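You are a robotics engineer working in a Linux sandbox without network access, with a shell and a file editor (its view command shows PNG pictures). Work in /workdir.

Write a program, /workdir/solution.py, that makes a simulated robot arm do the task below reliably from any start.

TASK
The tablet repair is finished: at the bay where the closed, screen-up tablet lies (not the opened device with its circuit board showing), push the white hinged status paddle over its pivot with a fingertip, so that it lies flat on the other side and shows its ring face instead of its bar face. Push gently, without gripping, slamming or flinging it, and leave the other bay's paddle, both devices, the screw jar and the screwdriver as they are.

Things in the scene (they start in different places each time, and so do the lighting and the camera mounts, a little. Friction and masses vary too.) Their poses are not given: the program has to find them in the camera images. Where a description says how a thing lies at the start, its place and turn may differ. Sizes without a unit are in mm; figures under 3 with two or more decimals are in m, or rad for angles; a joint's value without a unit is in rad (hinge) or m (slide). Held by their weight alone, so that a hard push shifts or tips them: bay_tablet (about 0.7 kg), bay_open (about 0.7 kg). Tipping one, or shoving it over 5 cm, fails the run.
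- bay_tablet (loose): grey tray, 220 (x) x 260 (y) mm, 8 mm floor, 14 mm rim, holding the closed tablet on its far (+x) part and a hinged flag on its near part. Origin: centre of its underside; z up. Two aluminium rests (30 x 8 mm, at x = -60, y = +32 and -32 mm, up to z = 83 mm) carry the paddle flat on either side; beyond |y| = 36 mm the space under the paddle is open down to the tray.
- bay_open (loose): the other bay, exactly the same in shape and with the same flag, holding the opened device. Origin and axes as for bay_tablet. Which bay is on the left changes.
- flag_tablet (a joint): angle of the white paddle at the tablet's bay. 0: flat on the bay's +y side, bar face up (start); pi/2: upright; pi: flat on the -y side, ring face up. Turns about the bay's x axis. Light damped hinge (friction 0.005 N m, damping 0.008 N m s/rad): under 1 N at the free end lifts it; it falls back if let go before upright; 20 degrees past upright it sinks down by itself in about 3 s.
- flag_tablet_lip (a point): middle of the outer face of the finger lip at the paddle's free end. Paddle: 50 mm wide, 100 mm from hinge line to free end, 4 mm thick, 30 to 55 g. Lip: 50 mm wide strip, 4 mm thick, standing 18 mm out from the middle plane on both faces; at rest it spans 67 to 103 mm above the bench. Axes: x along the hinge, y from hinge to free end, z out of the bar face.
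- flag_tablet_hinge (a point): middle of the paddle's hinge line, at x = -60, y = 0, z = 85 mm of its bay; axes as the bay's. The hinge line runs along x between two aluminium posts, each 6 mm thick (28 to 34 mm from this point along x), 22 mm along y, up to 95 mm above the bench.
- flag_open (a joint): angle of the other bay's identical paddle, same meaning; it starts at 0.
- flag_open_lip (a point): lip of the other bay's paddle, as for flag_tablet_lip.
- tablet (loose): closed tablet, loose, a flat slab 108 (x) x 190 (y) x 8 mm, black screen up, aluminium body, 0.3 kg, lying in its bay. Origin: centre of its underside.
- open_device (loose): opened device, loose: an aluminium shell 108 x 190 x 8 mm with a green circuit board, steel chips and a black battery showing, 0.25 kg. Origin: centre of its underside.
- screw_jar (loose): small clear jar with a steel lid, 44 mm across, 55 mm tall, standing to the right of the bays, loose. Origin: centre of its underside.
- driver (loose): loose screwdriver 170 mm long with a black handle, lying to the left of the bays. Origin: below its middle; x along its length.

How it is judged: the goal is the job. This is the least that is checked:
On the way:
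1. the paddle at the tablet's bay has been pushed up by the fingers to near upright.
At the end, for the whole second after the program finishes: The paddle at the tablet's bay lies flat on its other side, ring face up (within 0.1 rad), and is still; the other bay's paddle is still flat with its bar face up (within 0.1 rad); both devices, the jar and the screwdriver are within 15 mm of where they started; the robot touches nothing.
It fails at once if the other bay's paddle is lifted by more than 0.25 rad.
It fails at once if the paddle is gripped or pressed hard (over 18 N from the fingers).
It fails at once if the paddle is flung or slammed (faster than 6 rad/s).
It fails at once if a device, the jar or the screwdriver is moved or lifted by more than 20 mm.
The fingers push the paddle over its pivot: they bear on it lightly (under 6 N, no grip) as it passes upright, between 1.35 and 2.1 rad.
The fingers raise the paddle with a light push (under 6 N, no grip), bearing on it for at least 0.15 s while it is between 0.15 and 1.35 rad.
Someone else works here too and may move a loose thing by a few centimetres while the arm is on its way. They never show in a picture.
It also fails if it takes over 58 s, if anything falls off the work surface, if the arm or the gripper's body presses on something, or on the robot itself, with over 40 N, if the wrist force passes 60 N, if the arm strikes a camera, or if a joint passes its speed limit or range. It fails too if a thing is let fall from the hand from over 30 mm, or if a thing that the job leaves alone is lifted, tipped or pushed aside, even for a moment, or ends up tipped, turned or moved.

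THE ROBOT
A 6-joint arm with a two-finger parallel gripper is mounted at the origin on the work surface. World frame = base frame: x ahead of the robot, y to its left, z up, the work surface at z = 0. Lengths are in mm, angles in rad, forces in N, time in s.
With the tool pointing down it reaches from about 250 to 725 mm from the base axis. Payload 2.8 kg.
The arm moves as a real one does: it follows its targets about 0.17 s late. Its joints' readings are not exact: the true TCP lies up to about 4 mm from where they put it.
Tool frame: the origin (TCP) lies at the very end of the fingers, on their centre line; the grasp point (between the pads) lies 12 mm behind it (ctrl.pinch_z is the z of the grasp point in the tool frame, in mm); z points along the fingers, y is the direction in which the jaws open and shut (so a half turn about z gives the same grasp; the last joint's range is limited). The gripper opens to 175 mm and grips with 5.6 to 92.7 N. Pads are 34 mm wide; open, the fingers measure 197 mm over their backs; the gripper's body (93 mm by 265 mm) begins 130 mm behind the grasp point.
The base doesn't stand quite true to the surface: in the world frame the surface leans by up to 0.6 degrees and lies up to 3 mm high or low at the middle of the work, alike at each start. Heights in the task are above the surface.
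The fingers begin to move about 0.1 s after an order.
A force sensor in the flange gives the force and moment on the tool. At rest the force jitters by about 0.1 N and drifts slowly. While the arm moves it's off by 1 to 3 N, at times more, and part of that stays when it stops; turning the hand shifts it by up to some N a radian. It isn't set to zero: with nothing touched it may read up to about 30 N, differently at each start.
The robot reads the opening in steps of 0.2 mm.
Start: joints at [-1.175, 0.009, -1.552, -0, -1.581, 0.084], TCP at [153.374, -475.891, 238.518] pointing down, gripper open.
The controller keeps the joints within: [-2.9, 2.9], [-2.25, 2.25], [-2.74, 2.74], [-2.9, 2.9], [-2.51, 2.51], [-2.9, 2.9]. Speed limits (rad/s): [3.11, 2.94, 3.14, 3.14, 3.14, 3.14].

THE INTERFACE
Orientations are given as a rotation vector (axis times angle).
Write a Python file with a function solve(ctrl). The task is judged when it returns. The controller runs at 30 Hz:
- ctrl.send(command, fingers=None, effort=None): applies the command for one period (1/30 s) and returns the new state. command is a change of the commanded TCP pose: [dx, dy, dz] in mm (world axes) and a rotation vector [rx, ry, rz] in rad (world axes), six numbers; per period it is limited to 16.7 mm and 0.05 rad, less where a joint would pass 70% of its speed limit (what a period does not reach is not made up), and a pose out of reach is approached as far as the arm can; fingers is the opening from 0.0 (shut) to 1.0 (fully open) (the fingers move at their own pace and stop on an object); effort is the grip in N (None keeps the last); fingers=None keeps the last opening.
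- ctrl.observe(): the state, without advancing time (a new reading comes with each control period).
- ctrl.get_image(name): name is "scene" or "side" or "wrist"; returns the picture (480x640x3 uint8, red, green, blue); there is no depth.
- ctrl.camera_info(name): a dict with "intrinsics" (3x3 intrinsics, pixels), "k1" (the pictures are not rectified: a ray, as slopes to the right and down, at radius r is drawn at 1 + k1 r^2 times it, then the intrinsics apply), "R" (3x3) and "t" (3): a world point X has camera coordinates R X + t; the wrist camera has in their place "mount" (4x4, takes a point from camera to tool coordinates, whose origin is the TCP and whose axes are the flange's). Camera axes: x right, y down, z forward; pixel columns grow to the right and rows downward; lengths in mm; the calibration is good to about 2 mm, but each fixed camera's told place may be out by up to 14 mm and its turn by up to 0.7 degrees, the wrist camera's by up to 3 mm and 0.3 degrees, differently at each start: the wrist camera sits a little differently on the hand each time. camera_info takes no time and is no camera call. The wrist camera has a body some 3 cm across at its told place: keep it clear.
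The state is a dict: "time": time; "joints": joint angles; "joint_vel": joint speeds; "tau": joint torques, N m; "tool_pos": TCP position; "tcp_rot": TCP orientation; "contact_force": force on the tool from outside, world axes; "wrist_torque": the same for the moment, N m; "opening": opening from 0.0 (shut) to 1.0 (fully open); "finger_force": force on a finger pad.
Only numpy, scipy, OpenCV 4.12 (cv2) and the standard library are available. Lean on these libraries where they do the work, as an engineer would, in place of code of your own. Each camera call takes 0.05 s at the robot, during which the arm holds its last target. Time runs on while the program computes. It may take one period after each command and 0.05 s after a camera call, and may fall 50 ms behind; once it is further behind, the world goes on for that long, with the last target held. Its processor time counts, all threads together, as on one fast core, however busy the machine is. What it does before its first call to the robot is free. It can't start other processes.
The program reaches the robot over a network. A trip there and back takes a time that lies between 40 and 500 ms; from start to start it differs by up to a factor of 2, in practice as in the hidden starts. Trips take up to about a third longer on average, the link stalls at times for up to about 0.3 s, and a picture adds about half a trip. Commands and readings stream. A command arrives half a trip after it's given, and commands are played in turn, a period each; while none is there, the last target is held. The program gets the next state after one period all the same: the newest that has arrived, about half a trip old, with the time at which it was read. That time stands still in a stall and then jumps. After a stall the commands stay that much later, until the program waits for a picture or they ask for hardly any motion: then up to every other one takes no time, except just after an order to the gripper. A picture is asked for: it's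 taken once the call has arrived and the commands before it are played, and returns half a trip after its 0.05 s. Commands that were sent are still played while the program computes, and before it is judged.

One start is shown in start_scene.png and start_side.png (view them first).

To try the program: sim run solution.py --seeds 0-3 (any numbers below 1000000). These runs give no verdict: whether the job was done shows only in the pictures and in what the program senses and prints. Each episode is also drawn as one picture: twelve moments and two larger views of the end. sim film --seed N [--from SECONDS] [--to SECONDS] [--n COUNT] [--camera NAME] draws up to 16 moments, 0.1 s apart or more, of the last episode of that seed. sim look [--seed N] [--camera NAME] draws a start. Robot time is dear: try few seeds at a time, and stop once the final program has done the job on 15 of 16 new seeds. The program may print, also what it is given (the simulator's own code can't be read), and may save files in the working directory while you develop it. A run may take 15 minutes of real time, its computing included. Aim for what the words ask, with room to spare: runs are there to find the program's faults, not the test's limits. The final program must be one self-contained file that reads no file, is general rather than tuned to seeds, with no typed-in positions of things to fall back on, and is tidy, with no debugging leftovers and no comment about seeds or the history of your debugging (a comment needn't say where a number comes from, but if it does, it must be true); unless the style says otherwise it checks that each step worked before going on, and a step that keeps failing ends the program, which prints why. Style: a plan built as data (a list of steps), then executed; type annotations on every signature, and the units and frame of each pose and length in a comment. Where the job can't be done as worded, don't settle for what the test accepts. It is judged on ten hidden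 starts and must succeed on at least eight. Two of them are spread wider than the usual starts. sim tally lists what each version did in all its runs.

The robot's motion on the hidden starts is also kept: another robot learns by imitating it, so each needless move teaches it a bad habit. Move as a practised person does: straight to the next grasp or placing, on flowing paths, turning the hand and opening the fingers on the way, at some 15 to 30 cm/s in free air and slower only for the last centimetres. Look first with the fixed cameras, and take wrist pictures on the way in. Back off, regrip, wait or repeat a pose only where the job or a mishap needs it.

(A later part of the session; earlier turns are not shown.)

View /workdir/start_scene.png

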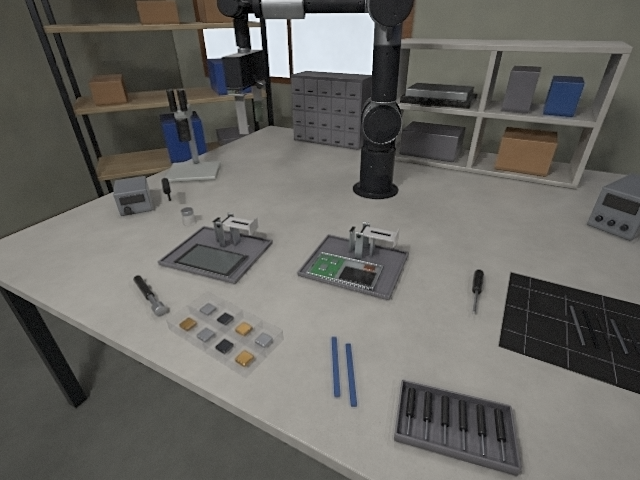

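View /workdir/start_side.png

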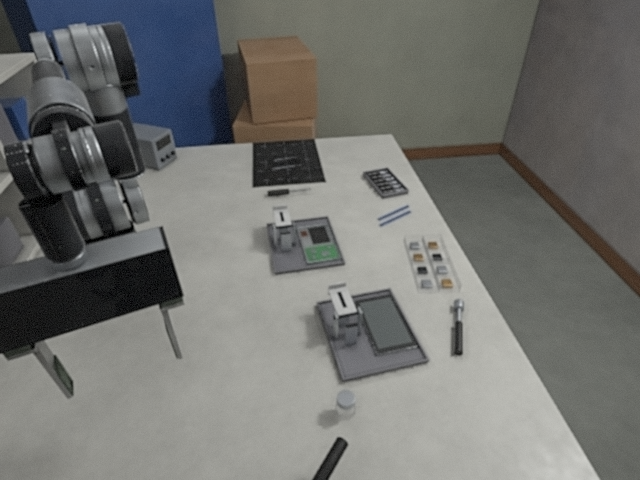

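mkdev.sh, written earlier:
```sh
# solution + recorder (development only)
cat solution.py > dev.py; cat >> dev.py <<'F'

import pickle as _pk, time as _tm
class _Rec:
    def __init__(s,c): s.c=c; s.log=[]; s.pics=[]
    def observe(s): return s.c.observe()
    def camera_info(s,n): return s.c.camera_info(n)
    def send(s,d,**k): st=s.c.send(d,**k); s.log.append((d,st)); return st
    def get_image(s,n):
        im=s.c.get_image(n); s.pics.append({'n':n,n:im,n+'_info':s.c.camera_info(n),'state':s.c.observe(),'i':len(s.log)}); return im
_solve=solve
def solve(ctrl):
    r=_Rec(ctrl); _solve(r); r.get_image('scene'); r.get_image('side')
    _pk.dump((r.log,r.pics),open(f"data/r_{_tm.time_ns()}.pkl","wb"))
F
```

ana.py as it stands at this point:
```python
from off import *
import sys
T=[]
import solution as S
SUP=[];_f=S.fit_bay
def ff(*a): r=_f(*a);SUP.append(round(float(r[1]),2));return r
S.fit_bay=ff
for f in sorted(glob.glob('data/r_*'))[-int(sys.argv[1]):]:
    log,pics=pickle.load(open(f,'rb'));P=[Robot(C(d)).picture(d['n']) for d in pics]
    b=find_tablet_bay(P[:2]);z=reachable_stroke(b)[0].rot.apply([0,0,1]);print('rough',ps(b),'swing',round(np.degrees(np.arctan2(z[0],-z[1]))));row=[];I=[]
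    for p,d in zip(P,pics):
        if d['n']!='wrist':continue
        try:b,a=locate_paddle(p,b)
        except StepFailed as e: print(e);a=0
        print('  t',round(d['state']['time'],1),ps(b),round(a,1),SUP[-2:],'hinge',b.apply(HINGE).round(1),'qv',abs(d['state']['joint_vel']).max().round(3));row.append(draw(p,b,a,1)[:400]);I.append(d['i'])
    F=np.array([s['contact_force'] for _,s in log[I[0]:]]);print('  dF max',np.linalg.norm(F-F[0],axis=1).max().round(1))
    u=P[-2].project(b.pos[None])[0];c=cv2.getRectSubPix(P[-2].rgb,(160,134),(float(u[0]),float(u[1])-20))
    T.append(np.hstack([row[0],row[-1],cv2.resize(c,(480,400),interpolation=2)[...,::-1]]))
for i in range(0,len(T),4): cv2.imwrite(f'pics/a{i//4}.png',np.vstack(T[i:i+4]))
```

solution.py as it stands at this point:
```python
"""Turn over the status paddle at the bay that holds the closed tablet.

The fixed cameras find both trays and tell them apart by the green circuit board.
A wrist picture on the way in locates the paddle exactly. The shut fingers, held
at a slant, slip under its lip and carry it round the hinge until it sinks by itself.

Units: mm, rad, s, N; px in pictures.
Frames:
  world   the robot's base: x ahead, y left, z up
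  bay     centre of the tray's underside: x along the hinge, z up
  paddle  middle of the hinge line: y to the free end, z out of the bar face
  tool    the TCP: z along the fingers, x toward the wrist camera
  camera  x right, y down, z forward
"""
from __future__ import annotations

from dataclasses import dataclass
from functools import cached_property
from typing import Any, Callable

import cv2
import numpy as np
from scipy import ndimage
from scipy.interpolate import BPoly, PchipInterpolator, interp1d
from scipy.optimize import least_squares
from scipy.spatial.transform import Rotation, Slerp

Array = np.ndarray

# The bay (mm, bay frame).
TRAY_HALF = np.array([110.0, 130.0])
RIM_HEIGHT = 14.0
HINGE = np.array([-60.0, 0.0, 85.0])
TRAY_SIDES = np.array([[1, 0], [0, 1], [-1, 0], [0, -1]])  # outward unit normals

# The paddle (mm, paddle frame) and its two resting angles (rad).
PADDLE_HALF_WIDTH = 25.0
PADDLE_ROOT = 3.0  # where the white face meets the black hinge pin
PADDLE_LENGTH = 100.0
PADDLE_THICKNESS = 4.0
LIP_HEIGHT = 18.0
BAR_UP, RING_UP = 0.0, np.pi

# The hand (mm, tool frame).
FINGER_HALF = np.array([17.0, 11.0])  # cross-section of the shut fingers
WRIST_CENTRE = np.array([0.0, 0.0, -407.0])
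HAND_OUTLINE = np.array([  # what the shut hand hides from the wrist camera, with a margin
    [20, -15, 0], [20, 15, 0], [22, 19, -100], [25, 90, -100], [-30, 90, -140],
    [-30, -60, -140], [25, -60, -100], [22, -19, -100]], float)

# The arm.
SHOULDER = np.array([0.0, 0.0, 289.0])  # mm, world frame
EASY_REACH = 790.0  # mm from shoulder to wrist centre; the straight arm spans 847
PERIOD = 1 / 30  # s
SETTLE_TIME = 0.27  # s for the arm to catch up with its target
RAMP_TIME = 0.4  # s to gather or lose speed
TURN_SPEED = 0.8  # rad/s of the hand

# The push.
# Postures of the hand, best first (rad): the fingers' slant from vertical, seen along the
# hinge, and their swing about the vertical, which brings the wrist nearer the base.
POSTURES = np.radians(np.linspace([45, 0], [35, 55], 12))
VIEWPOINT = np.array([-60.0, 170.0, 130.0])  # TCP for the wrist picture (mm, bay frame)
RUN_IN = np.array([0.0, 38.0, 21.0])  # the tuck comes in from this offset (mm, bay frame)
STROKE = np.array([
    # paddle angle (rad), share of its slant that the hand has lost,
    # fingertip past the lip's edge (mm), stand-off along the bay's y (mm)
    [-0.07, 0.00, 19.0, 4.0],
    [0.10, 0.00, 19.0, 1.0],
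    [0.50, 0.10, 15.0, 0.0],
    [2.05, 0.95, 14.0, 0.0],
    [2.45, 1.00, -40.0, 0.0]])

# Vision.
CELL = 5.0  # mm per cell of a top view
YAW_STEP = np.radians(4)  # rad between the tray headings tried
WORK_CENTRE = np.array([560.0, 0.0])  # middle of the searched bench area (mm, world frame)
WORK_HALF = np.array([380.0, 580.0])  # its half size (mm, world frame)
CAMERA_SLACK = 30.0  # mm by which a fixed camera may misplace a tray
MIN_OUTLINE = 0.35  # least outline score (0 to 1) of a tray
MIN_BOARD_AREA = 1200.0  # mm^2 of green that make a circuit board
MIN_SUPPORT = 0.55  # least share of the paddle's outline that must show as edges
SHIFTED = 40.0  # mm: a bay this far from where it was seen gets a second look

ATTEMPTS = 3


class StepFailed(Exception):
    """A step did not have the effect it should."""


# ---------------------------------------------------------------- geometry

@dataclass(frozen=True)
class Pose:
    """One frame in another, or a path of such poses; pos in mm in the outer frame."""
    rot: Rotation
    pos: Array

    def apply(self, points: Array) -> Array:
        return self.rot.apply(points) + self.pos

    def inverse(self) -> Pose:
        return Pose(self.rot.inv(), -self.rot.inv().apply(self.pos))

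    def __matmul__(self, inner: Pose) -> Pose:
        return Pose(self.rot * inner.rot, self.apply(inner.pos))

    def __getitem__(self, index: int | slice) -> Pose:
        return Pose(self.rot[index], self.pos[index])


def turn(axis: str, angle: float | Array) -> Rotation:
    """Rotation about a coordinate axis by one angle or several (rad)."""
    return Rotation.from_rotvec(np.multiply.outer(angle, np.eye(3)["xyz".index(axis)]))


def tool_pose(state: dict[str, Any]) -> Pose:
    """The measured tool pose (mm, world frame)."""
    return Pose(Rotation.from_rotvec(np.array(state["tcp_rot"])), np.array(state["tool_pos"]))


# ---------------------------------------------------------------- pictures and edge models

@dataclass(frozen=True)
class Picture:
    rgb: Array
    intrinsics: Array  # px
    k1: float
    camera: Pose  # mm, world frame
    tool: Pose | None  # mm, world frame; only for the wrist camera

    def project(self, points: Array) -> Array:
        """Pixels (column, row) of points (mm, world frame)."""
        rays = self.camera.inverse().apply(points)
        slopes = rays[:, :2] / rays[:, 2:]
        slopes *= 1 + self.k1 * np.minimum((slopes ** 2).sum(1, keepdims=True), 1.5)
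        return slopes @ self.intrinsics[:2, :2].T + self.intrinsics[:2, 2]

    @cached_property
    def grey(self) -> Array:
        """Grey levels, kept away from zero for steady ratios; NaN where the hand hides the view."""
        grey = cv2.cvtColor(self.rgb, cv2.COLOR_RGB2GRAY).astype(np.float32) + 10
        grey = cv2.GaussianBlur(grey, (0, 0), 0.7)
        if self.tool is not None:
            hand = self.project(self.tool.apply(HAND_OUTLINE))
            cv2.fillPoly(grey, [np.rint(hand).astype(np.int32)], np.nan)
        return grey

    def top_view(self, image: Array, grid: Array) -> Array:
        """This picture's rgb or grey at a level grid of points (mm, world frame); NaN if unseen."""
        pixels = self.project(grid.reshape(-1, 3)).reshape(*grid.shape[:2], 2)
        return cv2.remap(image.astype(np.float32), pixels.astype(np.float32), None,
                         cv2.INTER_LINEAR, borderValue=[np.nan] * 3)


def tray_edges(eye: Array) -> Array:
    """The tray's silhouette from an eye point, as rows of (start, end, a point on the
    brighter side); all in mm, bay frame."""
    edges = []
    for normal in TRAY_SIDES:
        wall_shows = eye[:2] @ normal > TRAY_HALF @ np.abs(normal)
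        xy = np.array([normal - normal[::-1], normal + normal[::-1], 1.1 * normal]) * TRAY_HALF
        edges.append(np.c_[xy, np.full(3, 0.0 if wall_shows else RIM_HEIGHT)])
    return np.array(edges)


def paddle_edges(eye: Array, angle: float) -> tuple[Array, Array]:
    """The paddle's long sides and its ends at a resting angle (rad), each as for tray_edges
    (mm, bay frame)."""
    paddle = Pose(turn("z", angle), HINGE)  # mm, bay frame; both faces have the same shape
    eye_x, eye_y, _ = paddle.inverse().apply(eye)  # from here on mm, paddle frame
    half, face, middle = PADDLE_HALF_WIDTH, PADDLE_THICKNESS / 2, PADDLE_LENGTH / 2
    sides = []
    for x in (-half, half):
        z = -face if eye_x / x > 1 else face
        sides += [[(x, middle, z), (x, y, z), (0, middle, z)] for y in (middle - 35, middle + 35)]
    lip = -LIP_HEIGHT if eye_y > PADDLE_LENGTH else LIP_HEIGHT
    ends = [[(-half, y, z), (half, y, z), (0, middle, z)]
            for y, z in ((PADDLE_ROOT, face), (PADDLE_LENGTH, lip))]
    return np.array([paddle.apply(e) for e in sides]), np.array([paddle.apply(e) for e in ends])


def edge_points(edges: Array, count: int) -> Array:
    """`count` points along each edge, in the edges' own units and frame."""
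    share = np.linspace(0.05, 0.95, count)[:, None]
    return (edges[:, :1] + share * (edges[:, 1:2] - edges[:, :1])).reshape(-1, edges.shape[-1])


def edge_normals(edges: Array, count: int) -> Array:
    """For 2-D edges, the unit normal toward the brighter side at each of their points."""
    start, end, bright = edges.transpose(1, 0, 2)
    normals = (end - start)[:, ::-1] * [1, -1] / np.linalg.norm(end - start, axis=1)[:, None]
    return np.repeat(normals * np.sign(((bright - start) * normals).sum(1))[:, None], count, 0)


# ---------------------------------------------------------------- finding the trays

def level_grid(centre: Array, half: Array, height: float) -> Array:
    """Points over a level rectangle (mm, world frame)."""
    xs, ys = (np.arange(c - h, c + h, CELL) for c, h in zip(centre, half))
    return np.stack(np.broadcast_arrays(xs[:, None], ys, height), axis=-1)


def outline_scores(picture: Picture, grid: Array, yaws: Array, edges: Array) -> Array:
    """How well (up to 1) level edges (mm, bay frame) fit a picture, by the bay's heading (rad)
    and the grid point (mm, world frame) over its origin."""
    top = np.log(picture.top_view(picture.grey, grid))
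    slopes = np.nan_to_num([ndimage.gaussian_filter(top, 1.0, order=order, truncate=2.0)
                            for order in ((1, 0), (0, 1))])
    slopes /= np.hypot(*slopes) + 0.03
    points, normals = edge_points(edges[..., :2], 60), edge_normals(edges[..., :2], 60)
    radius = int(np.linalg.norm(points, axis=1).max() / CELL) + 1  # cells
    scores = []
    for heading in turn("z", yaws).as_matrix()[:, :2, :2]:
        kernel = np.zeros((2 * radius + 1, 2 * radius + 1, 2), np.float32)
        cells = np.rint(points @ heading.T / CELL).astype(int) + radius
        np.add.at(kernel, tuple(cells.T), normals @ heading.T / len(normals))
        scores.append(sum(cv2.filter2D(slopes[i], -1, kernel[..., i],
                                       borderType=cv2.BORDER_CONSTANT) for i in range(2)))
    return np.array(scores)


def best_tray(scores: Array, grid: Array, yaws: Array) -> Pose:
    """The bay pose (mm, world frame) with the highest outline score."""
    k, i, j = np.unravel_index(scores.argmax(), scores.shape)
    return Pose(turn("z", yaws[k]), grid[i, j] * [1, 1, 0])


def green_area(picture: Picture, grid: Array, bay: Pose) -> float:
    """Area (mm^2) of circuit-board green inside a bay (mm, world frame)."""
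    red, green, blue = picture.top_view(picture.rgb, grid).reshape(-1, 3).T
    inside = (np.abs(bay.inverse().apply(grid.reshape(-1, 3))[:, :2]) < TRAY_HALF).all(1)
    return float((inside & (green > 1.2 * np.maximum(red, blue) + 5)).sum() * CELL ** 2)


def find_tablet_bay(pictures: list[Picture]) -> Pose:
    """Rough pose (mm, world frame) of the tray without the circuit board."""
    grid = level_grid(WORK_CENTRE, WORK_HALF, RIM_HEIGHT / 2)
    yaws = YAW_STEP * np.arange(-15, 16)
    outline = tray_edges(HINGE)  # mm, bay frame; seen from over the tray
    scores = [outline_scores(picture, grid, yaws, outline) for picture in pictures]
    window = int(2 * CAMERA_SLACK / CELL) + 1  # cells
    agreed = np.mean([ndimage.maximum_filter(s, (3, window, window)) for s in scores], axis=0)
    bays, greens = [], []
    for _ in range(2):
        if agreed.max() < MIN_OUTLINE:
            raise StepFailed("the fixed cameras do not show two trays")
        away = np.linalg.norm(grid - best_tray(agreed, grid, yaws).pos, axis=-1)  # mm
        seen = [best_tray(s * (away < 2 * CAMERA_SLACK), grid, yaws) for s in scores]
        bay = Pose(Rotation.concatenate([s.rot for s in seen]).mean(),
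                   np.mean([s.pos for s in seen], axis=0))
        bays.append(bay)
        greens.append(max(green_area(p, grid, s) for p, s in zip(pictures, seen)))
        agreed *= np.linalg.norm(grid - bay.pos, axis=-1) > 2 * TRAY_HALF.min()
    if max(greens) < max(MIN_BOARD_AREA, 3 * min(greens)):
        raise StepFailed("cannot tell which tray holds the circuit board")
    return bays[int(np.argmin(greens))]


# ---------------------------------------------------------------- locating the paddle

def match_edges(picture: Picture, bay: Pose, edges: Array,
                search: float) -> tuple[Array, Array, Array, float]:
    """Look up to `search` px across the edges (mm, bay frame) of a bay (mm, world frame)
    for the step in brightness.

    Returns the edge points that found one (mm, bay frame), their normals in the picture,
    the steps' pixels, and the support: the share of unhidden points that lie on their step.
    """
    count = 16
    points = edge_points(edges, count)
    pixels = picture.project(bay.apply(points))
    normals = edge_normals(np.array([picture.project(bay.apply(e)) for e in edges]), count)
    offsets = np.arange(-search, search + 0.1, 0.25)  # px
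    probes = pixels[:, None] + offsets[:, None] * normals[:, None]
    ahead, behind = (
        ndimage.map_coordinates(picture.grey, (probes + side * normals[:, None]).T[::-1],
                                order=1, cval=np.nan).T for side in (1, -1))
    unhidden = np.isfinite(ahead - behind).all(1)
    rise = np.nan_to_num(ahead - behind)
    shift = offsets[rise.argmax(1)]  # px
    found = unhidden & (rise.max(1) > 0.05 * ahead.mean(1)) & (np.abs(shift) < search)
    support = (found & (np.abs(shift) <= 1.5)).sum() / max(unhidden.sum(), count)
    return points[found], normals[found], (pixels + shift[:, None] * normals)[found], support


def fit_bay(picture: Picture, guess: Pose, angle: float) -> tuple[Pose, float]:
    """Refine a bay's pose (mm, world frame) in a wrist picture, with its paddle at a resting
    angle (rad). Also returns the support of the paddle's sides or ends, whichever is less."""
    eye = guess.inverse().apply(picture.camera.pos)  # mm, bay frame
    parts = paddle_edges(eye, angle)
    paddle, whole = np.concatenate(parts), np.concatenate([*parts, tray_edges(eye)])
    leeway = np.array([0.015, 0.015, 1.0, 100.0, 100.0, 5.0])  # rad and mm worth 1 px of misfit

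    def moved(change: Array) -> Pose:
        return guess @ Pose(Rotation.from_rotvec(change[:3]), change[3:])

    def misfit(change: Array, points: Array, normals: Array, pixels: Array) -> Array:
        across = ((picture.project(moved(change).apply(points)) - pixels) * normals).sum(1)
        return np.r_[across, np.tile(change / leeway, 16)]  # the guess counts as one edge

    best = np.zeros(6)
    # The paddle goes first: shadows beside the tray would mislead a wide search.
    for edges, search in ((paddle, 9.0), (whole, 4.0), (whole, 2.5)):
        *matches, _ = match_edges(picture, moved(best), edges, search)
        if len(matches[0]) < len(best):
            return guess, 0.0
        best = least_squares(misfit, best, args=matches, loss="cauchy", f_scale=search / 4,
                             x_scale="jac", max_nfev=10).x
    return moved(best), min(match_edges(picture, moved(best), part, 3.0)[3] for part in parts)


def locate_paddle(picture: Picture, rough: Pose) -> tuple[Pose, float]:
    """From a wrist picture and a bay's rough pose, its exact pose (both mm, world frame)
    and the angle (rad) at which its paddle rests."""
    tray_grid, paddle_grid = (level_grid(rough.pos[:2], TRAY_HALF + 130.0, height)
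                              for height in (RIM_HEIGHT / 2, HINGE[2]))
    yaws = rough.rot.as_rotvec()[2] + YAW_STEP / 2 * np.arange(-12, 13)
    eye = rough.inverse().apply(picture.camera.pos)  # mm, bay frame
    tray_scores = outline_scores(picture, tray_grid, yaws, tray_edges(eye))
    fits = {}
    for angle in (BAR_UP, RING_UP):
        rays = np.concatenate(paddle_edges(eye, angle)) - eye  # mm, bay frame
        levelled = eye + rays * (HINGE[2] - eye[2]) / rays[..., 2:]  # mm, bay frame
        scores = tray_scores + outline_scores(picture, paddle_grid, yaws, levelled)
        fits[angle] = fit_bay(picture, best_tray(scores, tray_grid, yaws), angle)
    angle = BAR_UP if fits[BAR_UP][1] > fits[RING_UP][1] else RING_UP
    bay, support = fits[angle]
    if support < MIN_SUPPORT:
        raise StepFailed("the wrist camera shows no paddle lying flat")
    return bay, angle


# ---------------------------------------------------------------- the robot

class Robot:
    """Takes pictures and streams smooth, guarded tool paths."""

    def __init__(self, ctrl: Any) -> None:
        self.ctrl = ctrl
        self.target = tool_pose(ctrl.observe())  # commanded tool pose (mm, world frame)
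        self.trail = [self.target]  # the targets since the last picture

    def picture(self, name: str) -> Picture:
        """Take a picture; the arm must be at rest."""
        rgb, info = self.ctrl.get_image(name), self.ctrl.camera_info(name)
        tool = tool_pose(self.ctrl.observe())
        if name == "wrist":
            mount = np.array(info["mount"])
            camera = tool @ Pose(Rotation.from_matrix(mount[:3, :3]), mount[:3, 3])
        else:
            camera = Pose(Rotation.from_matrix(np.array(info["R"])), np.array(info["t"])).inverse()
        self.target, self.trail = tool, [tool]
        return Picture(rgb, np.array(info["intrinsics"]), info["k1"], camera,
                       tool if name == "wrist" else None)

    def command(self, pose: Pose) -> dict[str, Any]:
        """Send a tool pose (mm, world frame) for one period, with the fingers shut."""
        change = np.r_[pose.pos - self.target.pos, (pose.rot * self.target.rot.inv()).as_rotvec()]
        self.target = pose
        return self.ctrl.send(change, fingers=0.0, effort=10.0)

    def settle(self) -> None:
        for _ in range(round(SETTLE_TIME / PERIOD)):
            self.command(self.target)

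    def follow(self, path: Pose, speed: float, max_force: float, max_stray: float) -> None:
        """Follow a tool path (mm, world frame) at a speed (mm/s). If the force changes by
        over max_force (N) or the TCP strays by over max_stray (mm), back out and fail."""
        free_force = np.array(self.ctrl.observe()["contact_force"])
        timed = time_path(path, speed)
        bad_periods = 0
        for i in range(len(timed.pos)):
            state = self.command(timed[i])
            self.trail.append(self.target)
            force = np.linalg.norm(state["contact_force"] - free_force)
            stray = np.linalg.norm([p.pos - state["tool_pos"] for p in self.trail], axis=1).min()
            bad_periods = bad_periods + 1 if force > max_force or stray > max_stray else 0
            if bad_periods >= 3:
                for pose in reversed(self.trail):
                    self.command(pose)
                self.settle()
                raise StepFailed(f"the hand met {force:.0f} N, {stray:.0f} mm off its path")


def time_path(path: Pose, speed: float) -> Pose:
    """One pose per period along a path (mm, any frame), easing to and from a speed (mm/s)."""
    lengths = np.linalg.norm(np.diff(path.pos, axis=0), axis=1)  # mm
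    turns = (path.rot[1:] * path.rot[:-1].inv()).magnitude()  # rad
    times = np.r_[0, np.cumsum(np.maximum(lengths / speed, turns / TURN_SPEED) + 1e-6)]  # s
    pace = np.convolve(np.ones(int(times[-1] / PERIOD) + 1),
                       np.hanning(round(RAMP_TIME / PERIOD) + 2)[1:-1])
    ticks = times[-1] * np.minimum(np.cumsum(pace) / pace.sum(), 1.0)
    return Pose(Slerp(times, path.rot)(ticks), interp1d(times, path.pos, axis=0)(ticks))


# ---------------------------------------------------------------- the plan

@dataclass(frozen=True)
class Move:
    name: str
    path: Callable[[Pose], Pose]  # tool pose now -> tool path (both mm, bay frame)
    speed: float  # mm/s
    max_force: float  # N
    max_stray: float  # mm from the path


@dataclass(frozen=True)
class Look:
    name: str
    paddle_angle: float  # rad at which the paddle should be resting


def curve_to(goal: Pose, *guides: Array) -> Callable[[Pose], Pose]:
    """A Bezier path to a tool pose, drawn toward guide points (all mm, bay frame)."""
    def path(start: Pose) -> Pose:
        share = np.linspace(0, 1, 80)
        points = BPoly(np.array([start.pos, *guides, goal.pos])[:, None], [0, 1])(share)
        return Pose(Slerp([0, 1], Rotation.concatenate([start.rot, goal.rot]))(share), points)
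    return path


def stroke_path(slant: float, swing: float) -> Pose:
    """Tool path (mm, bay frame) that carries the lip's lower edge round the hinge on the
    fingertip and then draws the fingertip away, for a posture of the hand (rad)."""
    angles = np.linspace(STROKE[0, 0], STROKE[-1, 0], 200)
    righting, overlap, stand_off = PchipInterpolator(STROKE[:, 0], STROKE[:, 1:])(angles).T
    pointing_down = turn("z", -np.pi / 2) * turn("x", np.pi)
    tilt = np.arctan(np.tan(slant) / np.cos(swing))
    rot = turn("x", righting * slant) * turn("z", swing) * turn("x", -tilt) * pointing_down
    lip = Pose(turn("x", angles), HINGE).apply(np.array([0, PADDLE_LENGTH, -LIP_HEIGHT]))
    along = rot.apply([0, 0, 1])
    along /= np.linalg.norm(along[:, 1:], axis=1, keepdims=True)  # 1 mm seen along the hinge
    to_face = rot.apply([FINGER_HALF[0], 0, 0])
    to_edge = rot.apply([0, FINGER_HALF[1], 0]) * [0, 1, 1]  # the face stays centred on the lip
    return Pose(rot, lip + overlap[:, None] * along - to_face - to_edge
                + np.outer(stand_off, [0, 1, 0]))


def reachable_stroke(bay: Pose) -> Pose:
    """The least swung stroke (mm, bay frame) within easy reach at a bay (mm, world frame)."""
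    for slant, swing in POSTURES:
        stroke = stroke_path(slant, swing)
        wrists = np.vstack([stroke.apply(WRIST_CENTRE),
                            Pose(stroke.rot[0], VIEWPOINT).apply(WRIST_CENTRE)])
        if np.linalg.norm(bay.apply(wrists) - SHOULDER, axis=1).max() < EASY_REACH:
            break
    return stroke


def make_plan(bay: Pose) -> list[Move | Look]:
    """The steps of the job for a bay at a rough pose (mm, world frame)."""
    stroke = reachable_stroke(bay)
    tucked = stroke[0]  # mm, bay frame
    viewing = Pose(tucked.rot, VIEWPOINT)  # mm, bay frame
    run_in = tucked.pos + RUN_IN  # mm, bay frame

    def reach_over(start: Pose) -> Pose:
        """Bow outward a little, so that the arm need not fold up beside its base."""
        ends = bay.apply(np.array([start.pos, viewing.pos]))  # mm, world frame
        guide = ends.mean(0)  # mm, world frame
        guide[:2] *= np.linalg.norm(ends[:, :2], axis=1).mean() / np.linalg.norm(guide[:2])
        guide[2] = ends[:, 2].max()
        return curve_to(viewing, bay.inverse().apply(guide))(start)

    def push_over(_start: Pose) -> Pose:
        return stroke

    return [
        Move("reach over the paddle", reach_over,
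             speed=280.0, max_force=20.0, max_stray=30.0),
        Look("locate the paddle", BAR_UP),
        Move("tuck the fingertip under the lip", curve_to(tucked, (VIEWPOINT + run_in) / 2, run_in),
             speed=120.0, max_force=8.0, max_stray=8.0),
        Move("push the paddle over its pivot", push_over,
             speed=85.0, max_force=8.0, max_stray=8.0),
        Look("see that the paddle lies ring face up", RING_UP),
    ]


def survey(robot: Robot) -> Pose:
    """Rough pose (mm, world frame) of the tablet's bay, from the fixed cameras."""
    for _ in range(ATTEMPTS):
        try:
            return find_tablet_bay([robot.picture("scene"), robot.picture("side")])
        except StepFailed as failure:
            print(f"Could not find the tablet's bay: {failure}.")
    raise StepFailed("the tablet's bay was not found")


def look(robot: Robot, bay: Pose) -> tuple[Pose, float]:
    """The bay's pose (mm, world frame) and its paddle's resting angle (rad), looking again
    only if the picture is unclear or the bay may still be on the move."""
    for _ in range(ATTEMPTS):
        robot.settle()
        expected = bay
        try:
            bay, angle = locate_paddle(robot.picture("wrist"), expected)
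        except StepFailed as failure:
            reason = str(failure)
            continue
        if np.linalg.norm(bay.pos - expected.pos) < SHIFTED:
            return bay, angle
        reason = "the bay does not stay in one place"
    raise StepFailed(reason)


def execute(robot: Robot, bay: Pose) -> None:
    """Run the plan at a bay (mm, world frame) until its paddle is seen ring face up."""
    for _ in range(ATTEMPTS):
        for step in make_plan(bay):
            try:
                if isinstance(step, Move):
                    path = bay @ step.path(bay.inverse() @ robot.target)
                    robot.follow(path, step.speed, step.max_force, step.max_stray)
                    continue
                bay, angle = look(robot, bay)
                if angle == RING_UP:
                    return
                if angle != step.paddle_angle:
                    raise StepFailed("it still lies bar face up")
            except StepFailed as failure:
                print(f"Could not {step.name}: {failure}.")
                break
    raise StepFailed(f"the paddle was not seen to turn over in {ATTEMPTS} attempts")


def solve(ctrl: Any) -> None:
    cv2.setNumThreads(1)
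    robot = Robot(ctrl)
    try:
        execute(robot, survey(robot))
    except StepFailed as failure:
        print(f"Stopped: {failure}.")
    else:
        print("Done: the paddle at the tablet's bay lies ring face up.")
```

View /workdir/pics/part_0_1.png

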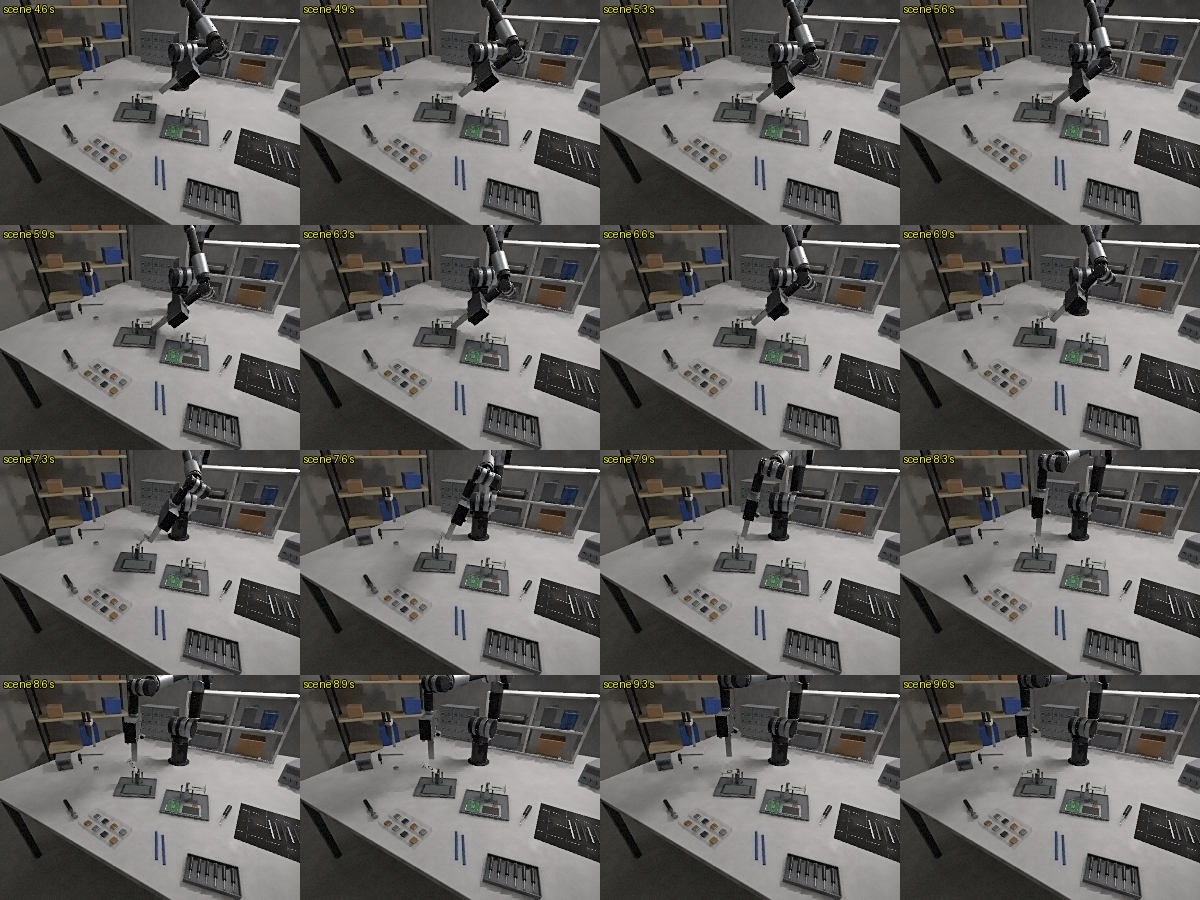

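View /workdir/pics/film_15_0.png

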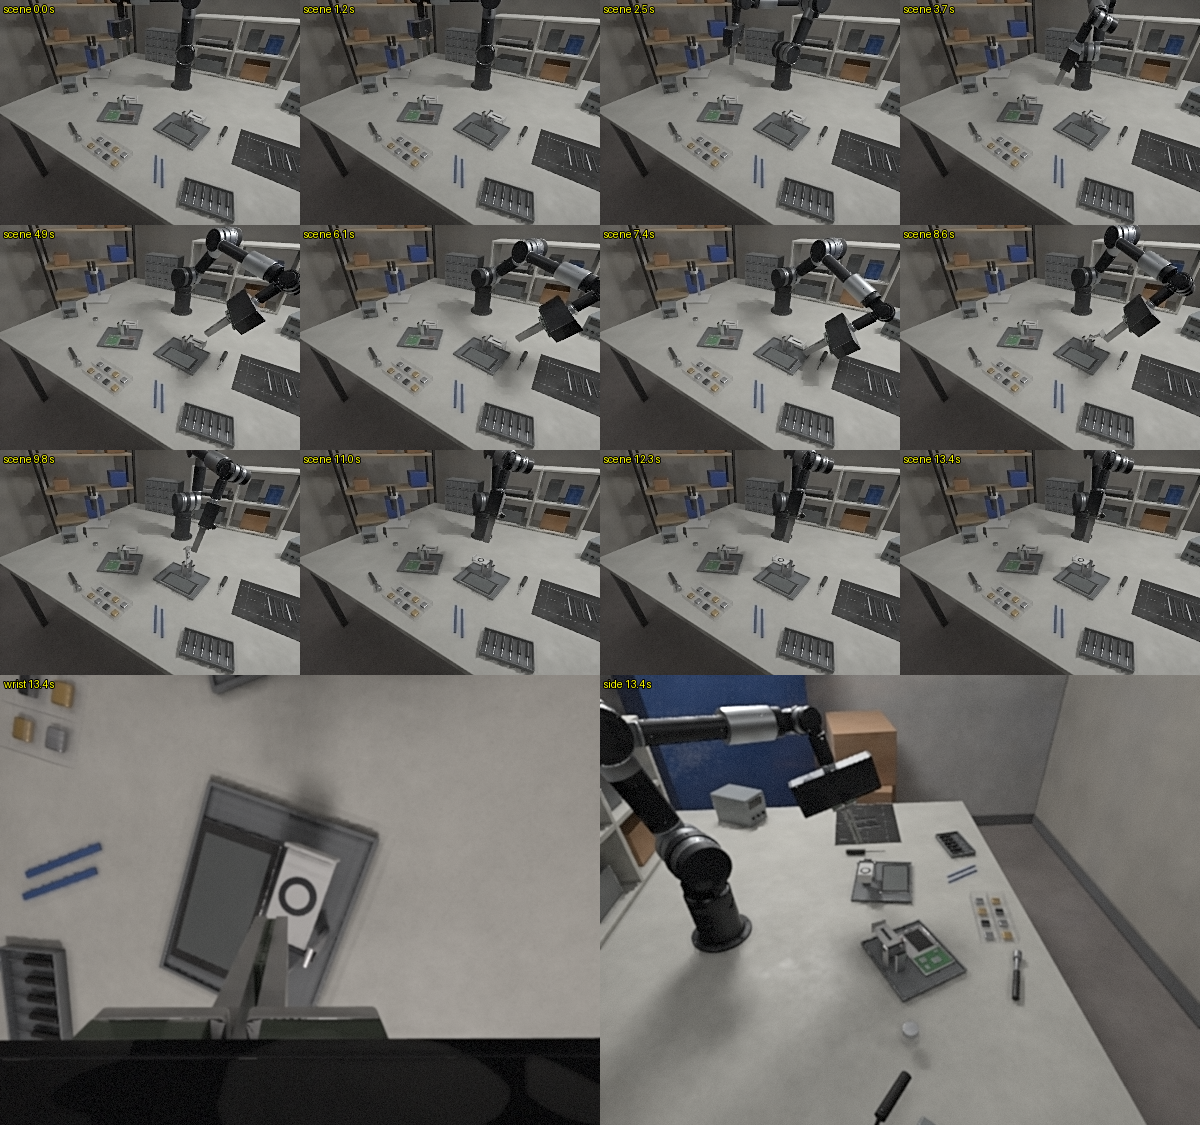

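```bash
cd /workdir; python3 - <<'E'
s=open('solution.py').read()
def rep(a,b):
    global s
    assert a in s,a
    s=s.replace(a,b)
def between(a,b,new):
    global s
    i=s.index(a);j=s.index(b,i);s=s[:i]+new+s[j:]
between("def fit_bay","    eye = guess",'''def fit_bay(picture: Picture, guess: Pose, angle: float) -> tuple[Pose, list[float]]:
    """Refine a bay's pose (mm, world frame) in a wrist picture, with its paddle at a resting
    angle (rad). Also returns the support of the paddle's sides and of its ends."""
''')
rep("return guess, 0.0","return guess, [0.0, 0.0]")
rep("min(match_edges(picture, moved(best), part, 3.0)[3] for part in parts)","[match_edges(picture, moved(best), part, 3.0)[3] for part in parts]")
between("def locate_paddle","# ---------------------------------------------------------------- the robot",'''def locate_paddle(picture: Picture, rough: Pose) -> Pose:
    """From a wrist picture and the rough pose of a bay whose paddle lies bar face up,
    its exact pose (both mm, world frame)."""
    tray_grid, paddle_grid = (level_grid(rough.pos[:2], TRAY_HALF + 130.0, height)
                              for height in (RIM_HEIGHT / 2, HINGE[2]))  # mm, world frame
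    yaws = rough.rot.as_rotvec()[2] + YAW_STEP / 2 * np.arange(-12, 13)
    eye = rough.inverse().apply(picture.camera.pos)  # mm, bay frame
    rays = np.concatenate(paddle_edges(eye, BAR_UP)) - eye  # mm, bay frame
    levelled = eye + rays * (HINGE[2] - eye[2]) / rays[..., 2:]  # mm, bay frame
    scores = (outline_scores(picture, tray_grid, yaws, tray_edges(eye))
              + outline_scores(picture, paddle_grid, yaws, levelled))
    scores *= np.linalg.norm(tray_grid - rough.pos, axis=-1) < MAX_SHIFT
    bay, supports = fit_bay(picture, best_tray(scores, tray_grid, yaws), BAR_UP)
    if min(supports) < MIN_SUPPORT:
        raise StepFailed("the wrist camera shows no paddle lying on its starting side")
    return bay


def confirm_turned(picture: Picture, bay: Pose) -> Pose:
    """The same bay (mm, world frame), if a wrist picture shows its paddle turned over."""
    _, (side_support, _) = fit_bay(picture, bay, RING_UP)
    if side_support < MIN_SUPPORT:
        raise StepFailed("the wrist camera shows no paddle lying on the other side")
    return bay


''')
rep("SHIFTED = 40.0","MAX_SHIFT = 80.0  # mm from where a bay was seen that a wrist picture is searched\nSHIFTED = 45.0")
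rep("    paddle_angle: float  # rad at which the paddle should be resting\n","    read: Callable[[Picture, Pose], Pose]  # wrist picture, bay -> bay (mm, world frame)\n    wait: float  # s before the picture\n")
rep('''    def settle(self) -> None:
        for _ in range(round(SETTLE_TIME / PERIOD)):''','''    def hold(self, seconds: float) -> None:
        for _ in range(round(seconds / PERIOD)):''')
rep("self.settle()","self.hold(SETTLE_TIME)")
rep('Look("locate the paddle", BAR_UP)','Look("locate the paddle", locate_paddle, wait=SETTLE_TIME)')
rep('ring face up", RING_UP)','ring face up", confirm_turned, wait=SINK_TIME)')
rep("\n# Vision.","SINK_TIME = 0.7  # s for the released paddle to come to rest\n\n# Vision.")
between("def look(","def solve",'''def look(robot: Robot, step: Look, bay: Pose) -> Pose:
    """Update the bay's pose (mm, world frame) from a wrist picture, looking again only if
    the picture is unclear or the bay may still be on the move."""
    for _ in range(ATTEMPTS):
        robot.hold(step.wait)
        expected = bay
        try:
            bay = step.read(robot.picture("wrist"), expected)
        except StepFailed as failure:
            reason = str(failure)
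            continue
        if np.linalg.norm(bay.pos - expected.pos) < SHIFTED:
            return bay
        reason = "the bay does not stay in one place"
    raise StepFailed(reason)


def execute(robot: Robot, bay: Pose) -> None:
    """Run the plan at a bay (mm, world frame), starting it afresh if a step fails."""
    for _ in range(ATTEMPTS):
        try:
            for step in make_plan(bay):
                if isinstance(step, Move):
                    path = bay @ step.path(bay.inverse() @ robot.target)  # mm, world frame
                    robot.follow(path, step.speed, step.max_force, step.max_stray)
                else:
                    bay = look(robot, step, bay)
            return
        except StepFailed as failure:
            print(f"Could not {step.name}: {failure}.")
    raise StepFailed(f"the paddle was not seen to turn over in {ATTEMPTS} attempts")


''')
open('solution.py','w').write(s)
s=open('ana.py').read()
rep("round(float(r[1]),2)","np.round(r[1],2)");rep("SUP[-2:]","SUP[-1]")
rep("        try:b,a=locate_paddle(p,b)","        a=np.pi if b.inverse().apply(p.tool.pos)[1]<30 else 0\n        try:b=ff(p,b,a)[0] if a else locate_paddle(p,b)")
rep(";a=0","")
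open('ana.py','w').write("import numpy;numpy.set_printoptions(suppress=True)\n"+s)
E
python3 ana.py 2; sh mkdev.sh; sim run dev.py --seeds 3,4,5,7 | grep -v drawn; python3 ana.py 4
```

View /workdir/pics/a0.png

```text
rough [532.5 -90.    0. ] [ 0.  0. 24.] swing 0
  t 4.0 [527.7 -82.7   2.2] [-0.1 -0.6 25.1] 0 [1. 1.] hinge [ 472.5 -108.1   86.7] qv 0.017
  t 9.6 [526.8 -81.1   4.8] [-0.1 -0.7 25. ] 3.1 [1.   0.89] hinge [ 471.3 -106.5   89.1] qv 0.002
  dF max 4.2
rough [520. 230.   0.] [ 0.  0. -8.] swing 30
  t 5.5 [545.6 238.2   0.3] [ 0.  -0.7 -8.1] 0 [1. 1.] hinge [485.3 246.6  84.6] qv 0.017
  t 11.2 [545.1 242.2  -1.4] [ 0.2  0.4 -7.5] 3.1 [1.   0.88] hinge [486.1 249.8  84. ] qv 0.003
  dF max 4.8
seed 3: ran (12.24 s, 0.36 s of it while the program computed)
  peaks (forces smoothed over 0.04 s; joint_speed as a share of its limit): {'wrist_N': 2.46, 'joint_speed': 0.37}
  printed:
    Done: the paddle at the tablet's bay lies ring face up.
seed 4: ran (14.77 s, 0.28 s of it while the program computed)
  peaks (forces smoothed over 0.04 s; joint_speed as a share of its limit): {'wrist_N': 3.37, 'joint_speed': 0.32}
  printed:
    Done: the paddle at the tablet's bay lies ring face up.
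seed 5: ran (12.29 s, 0.41 s of it while the program computed)
  peaks (forces smoothed over 0.04 s; joint_speed as a share of its limit): {'wrist_N': 2.42, 'joint_speed': 0.49}
  printed:
    Done: the paddle at the tablet's bay lies ring face up.
seed 7: ran (12.4 s, 0.35 s of it while the program computed)
  peaks (forces smoothed over 0.04 s; joint_speed as a share of its limit): {'wrist_N': 2.39, 'joint_speed': 0.37}
  printed:
    Done: the paddle at the tablet's bay lies ring face up.
4 run
rough [ 445. -220.    0.] [  0.   0. -14.] swing 0
  t 4.1 [ 463.2 -206.5    0. ] [ -0.2   0.  -15.3] 0 [1. 1.] hinge [ 405.4 -190.4   85. ] qv 0.017
  t 10.1 [ 466.2 -201.6   -1. ] [ -0.2   0.2 -14.6] 3.1 [1.   0.94] hinge [ 408.6 -186.2   84.2] qv 0.001
  dF max 4.6
rough [ 620.  -162.5    0. ] [ 0.  0. -8.] swing 0
  t 4.3 [ 637.2 -170.7    2.6] [-0.2  0.2 -9.2] 0 [1. 1.] hinge [ 578.4 -160.9   87.8] qv 0.019
  t 10.3 [ 638.2 -166.     2.1] [-0.1  0.5 -8.3] 3.1 [1.   0.89] hinge [ 579.6 -157.3   87.6] qv 0.002
  dF max 3.7
rough [ 645. -225.    0.] [  0.   0. -16.] swing 0
  t 4.2 [ 638.4 -229.7    5. ] [ -0.2   0.1 -17.6] 0 [1.   0.91] hinge [ 581.5 -211.2   90.1] qv 0.016
  t 10.2 [ 640.2 -227.1    5.2] [  0.1   0.6 -16.8] 3.1 [1.   0.89] hinge [ 583.6 -209.9   90.8] qv 0.001
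  dF max 3.3
rough [580. 290.   0.] [ 0.  0. -6.] swing 45
  t 6.0 [605.1 299.2  -0. ] [ 0.  -0.7 -4.6] 0 [1.   0.56] hinge [544.3 304.   84.3] qv 0.026
  t 12.3 [603.6 299.9  -0.5] [-0.1 -0.7 -4.1] 3.1 [1. 1.] hinge [542.7 304.4  83.8] qv 0.001
  dF max 3.7
```

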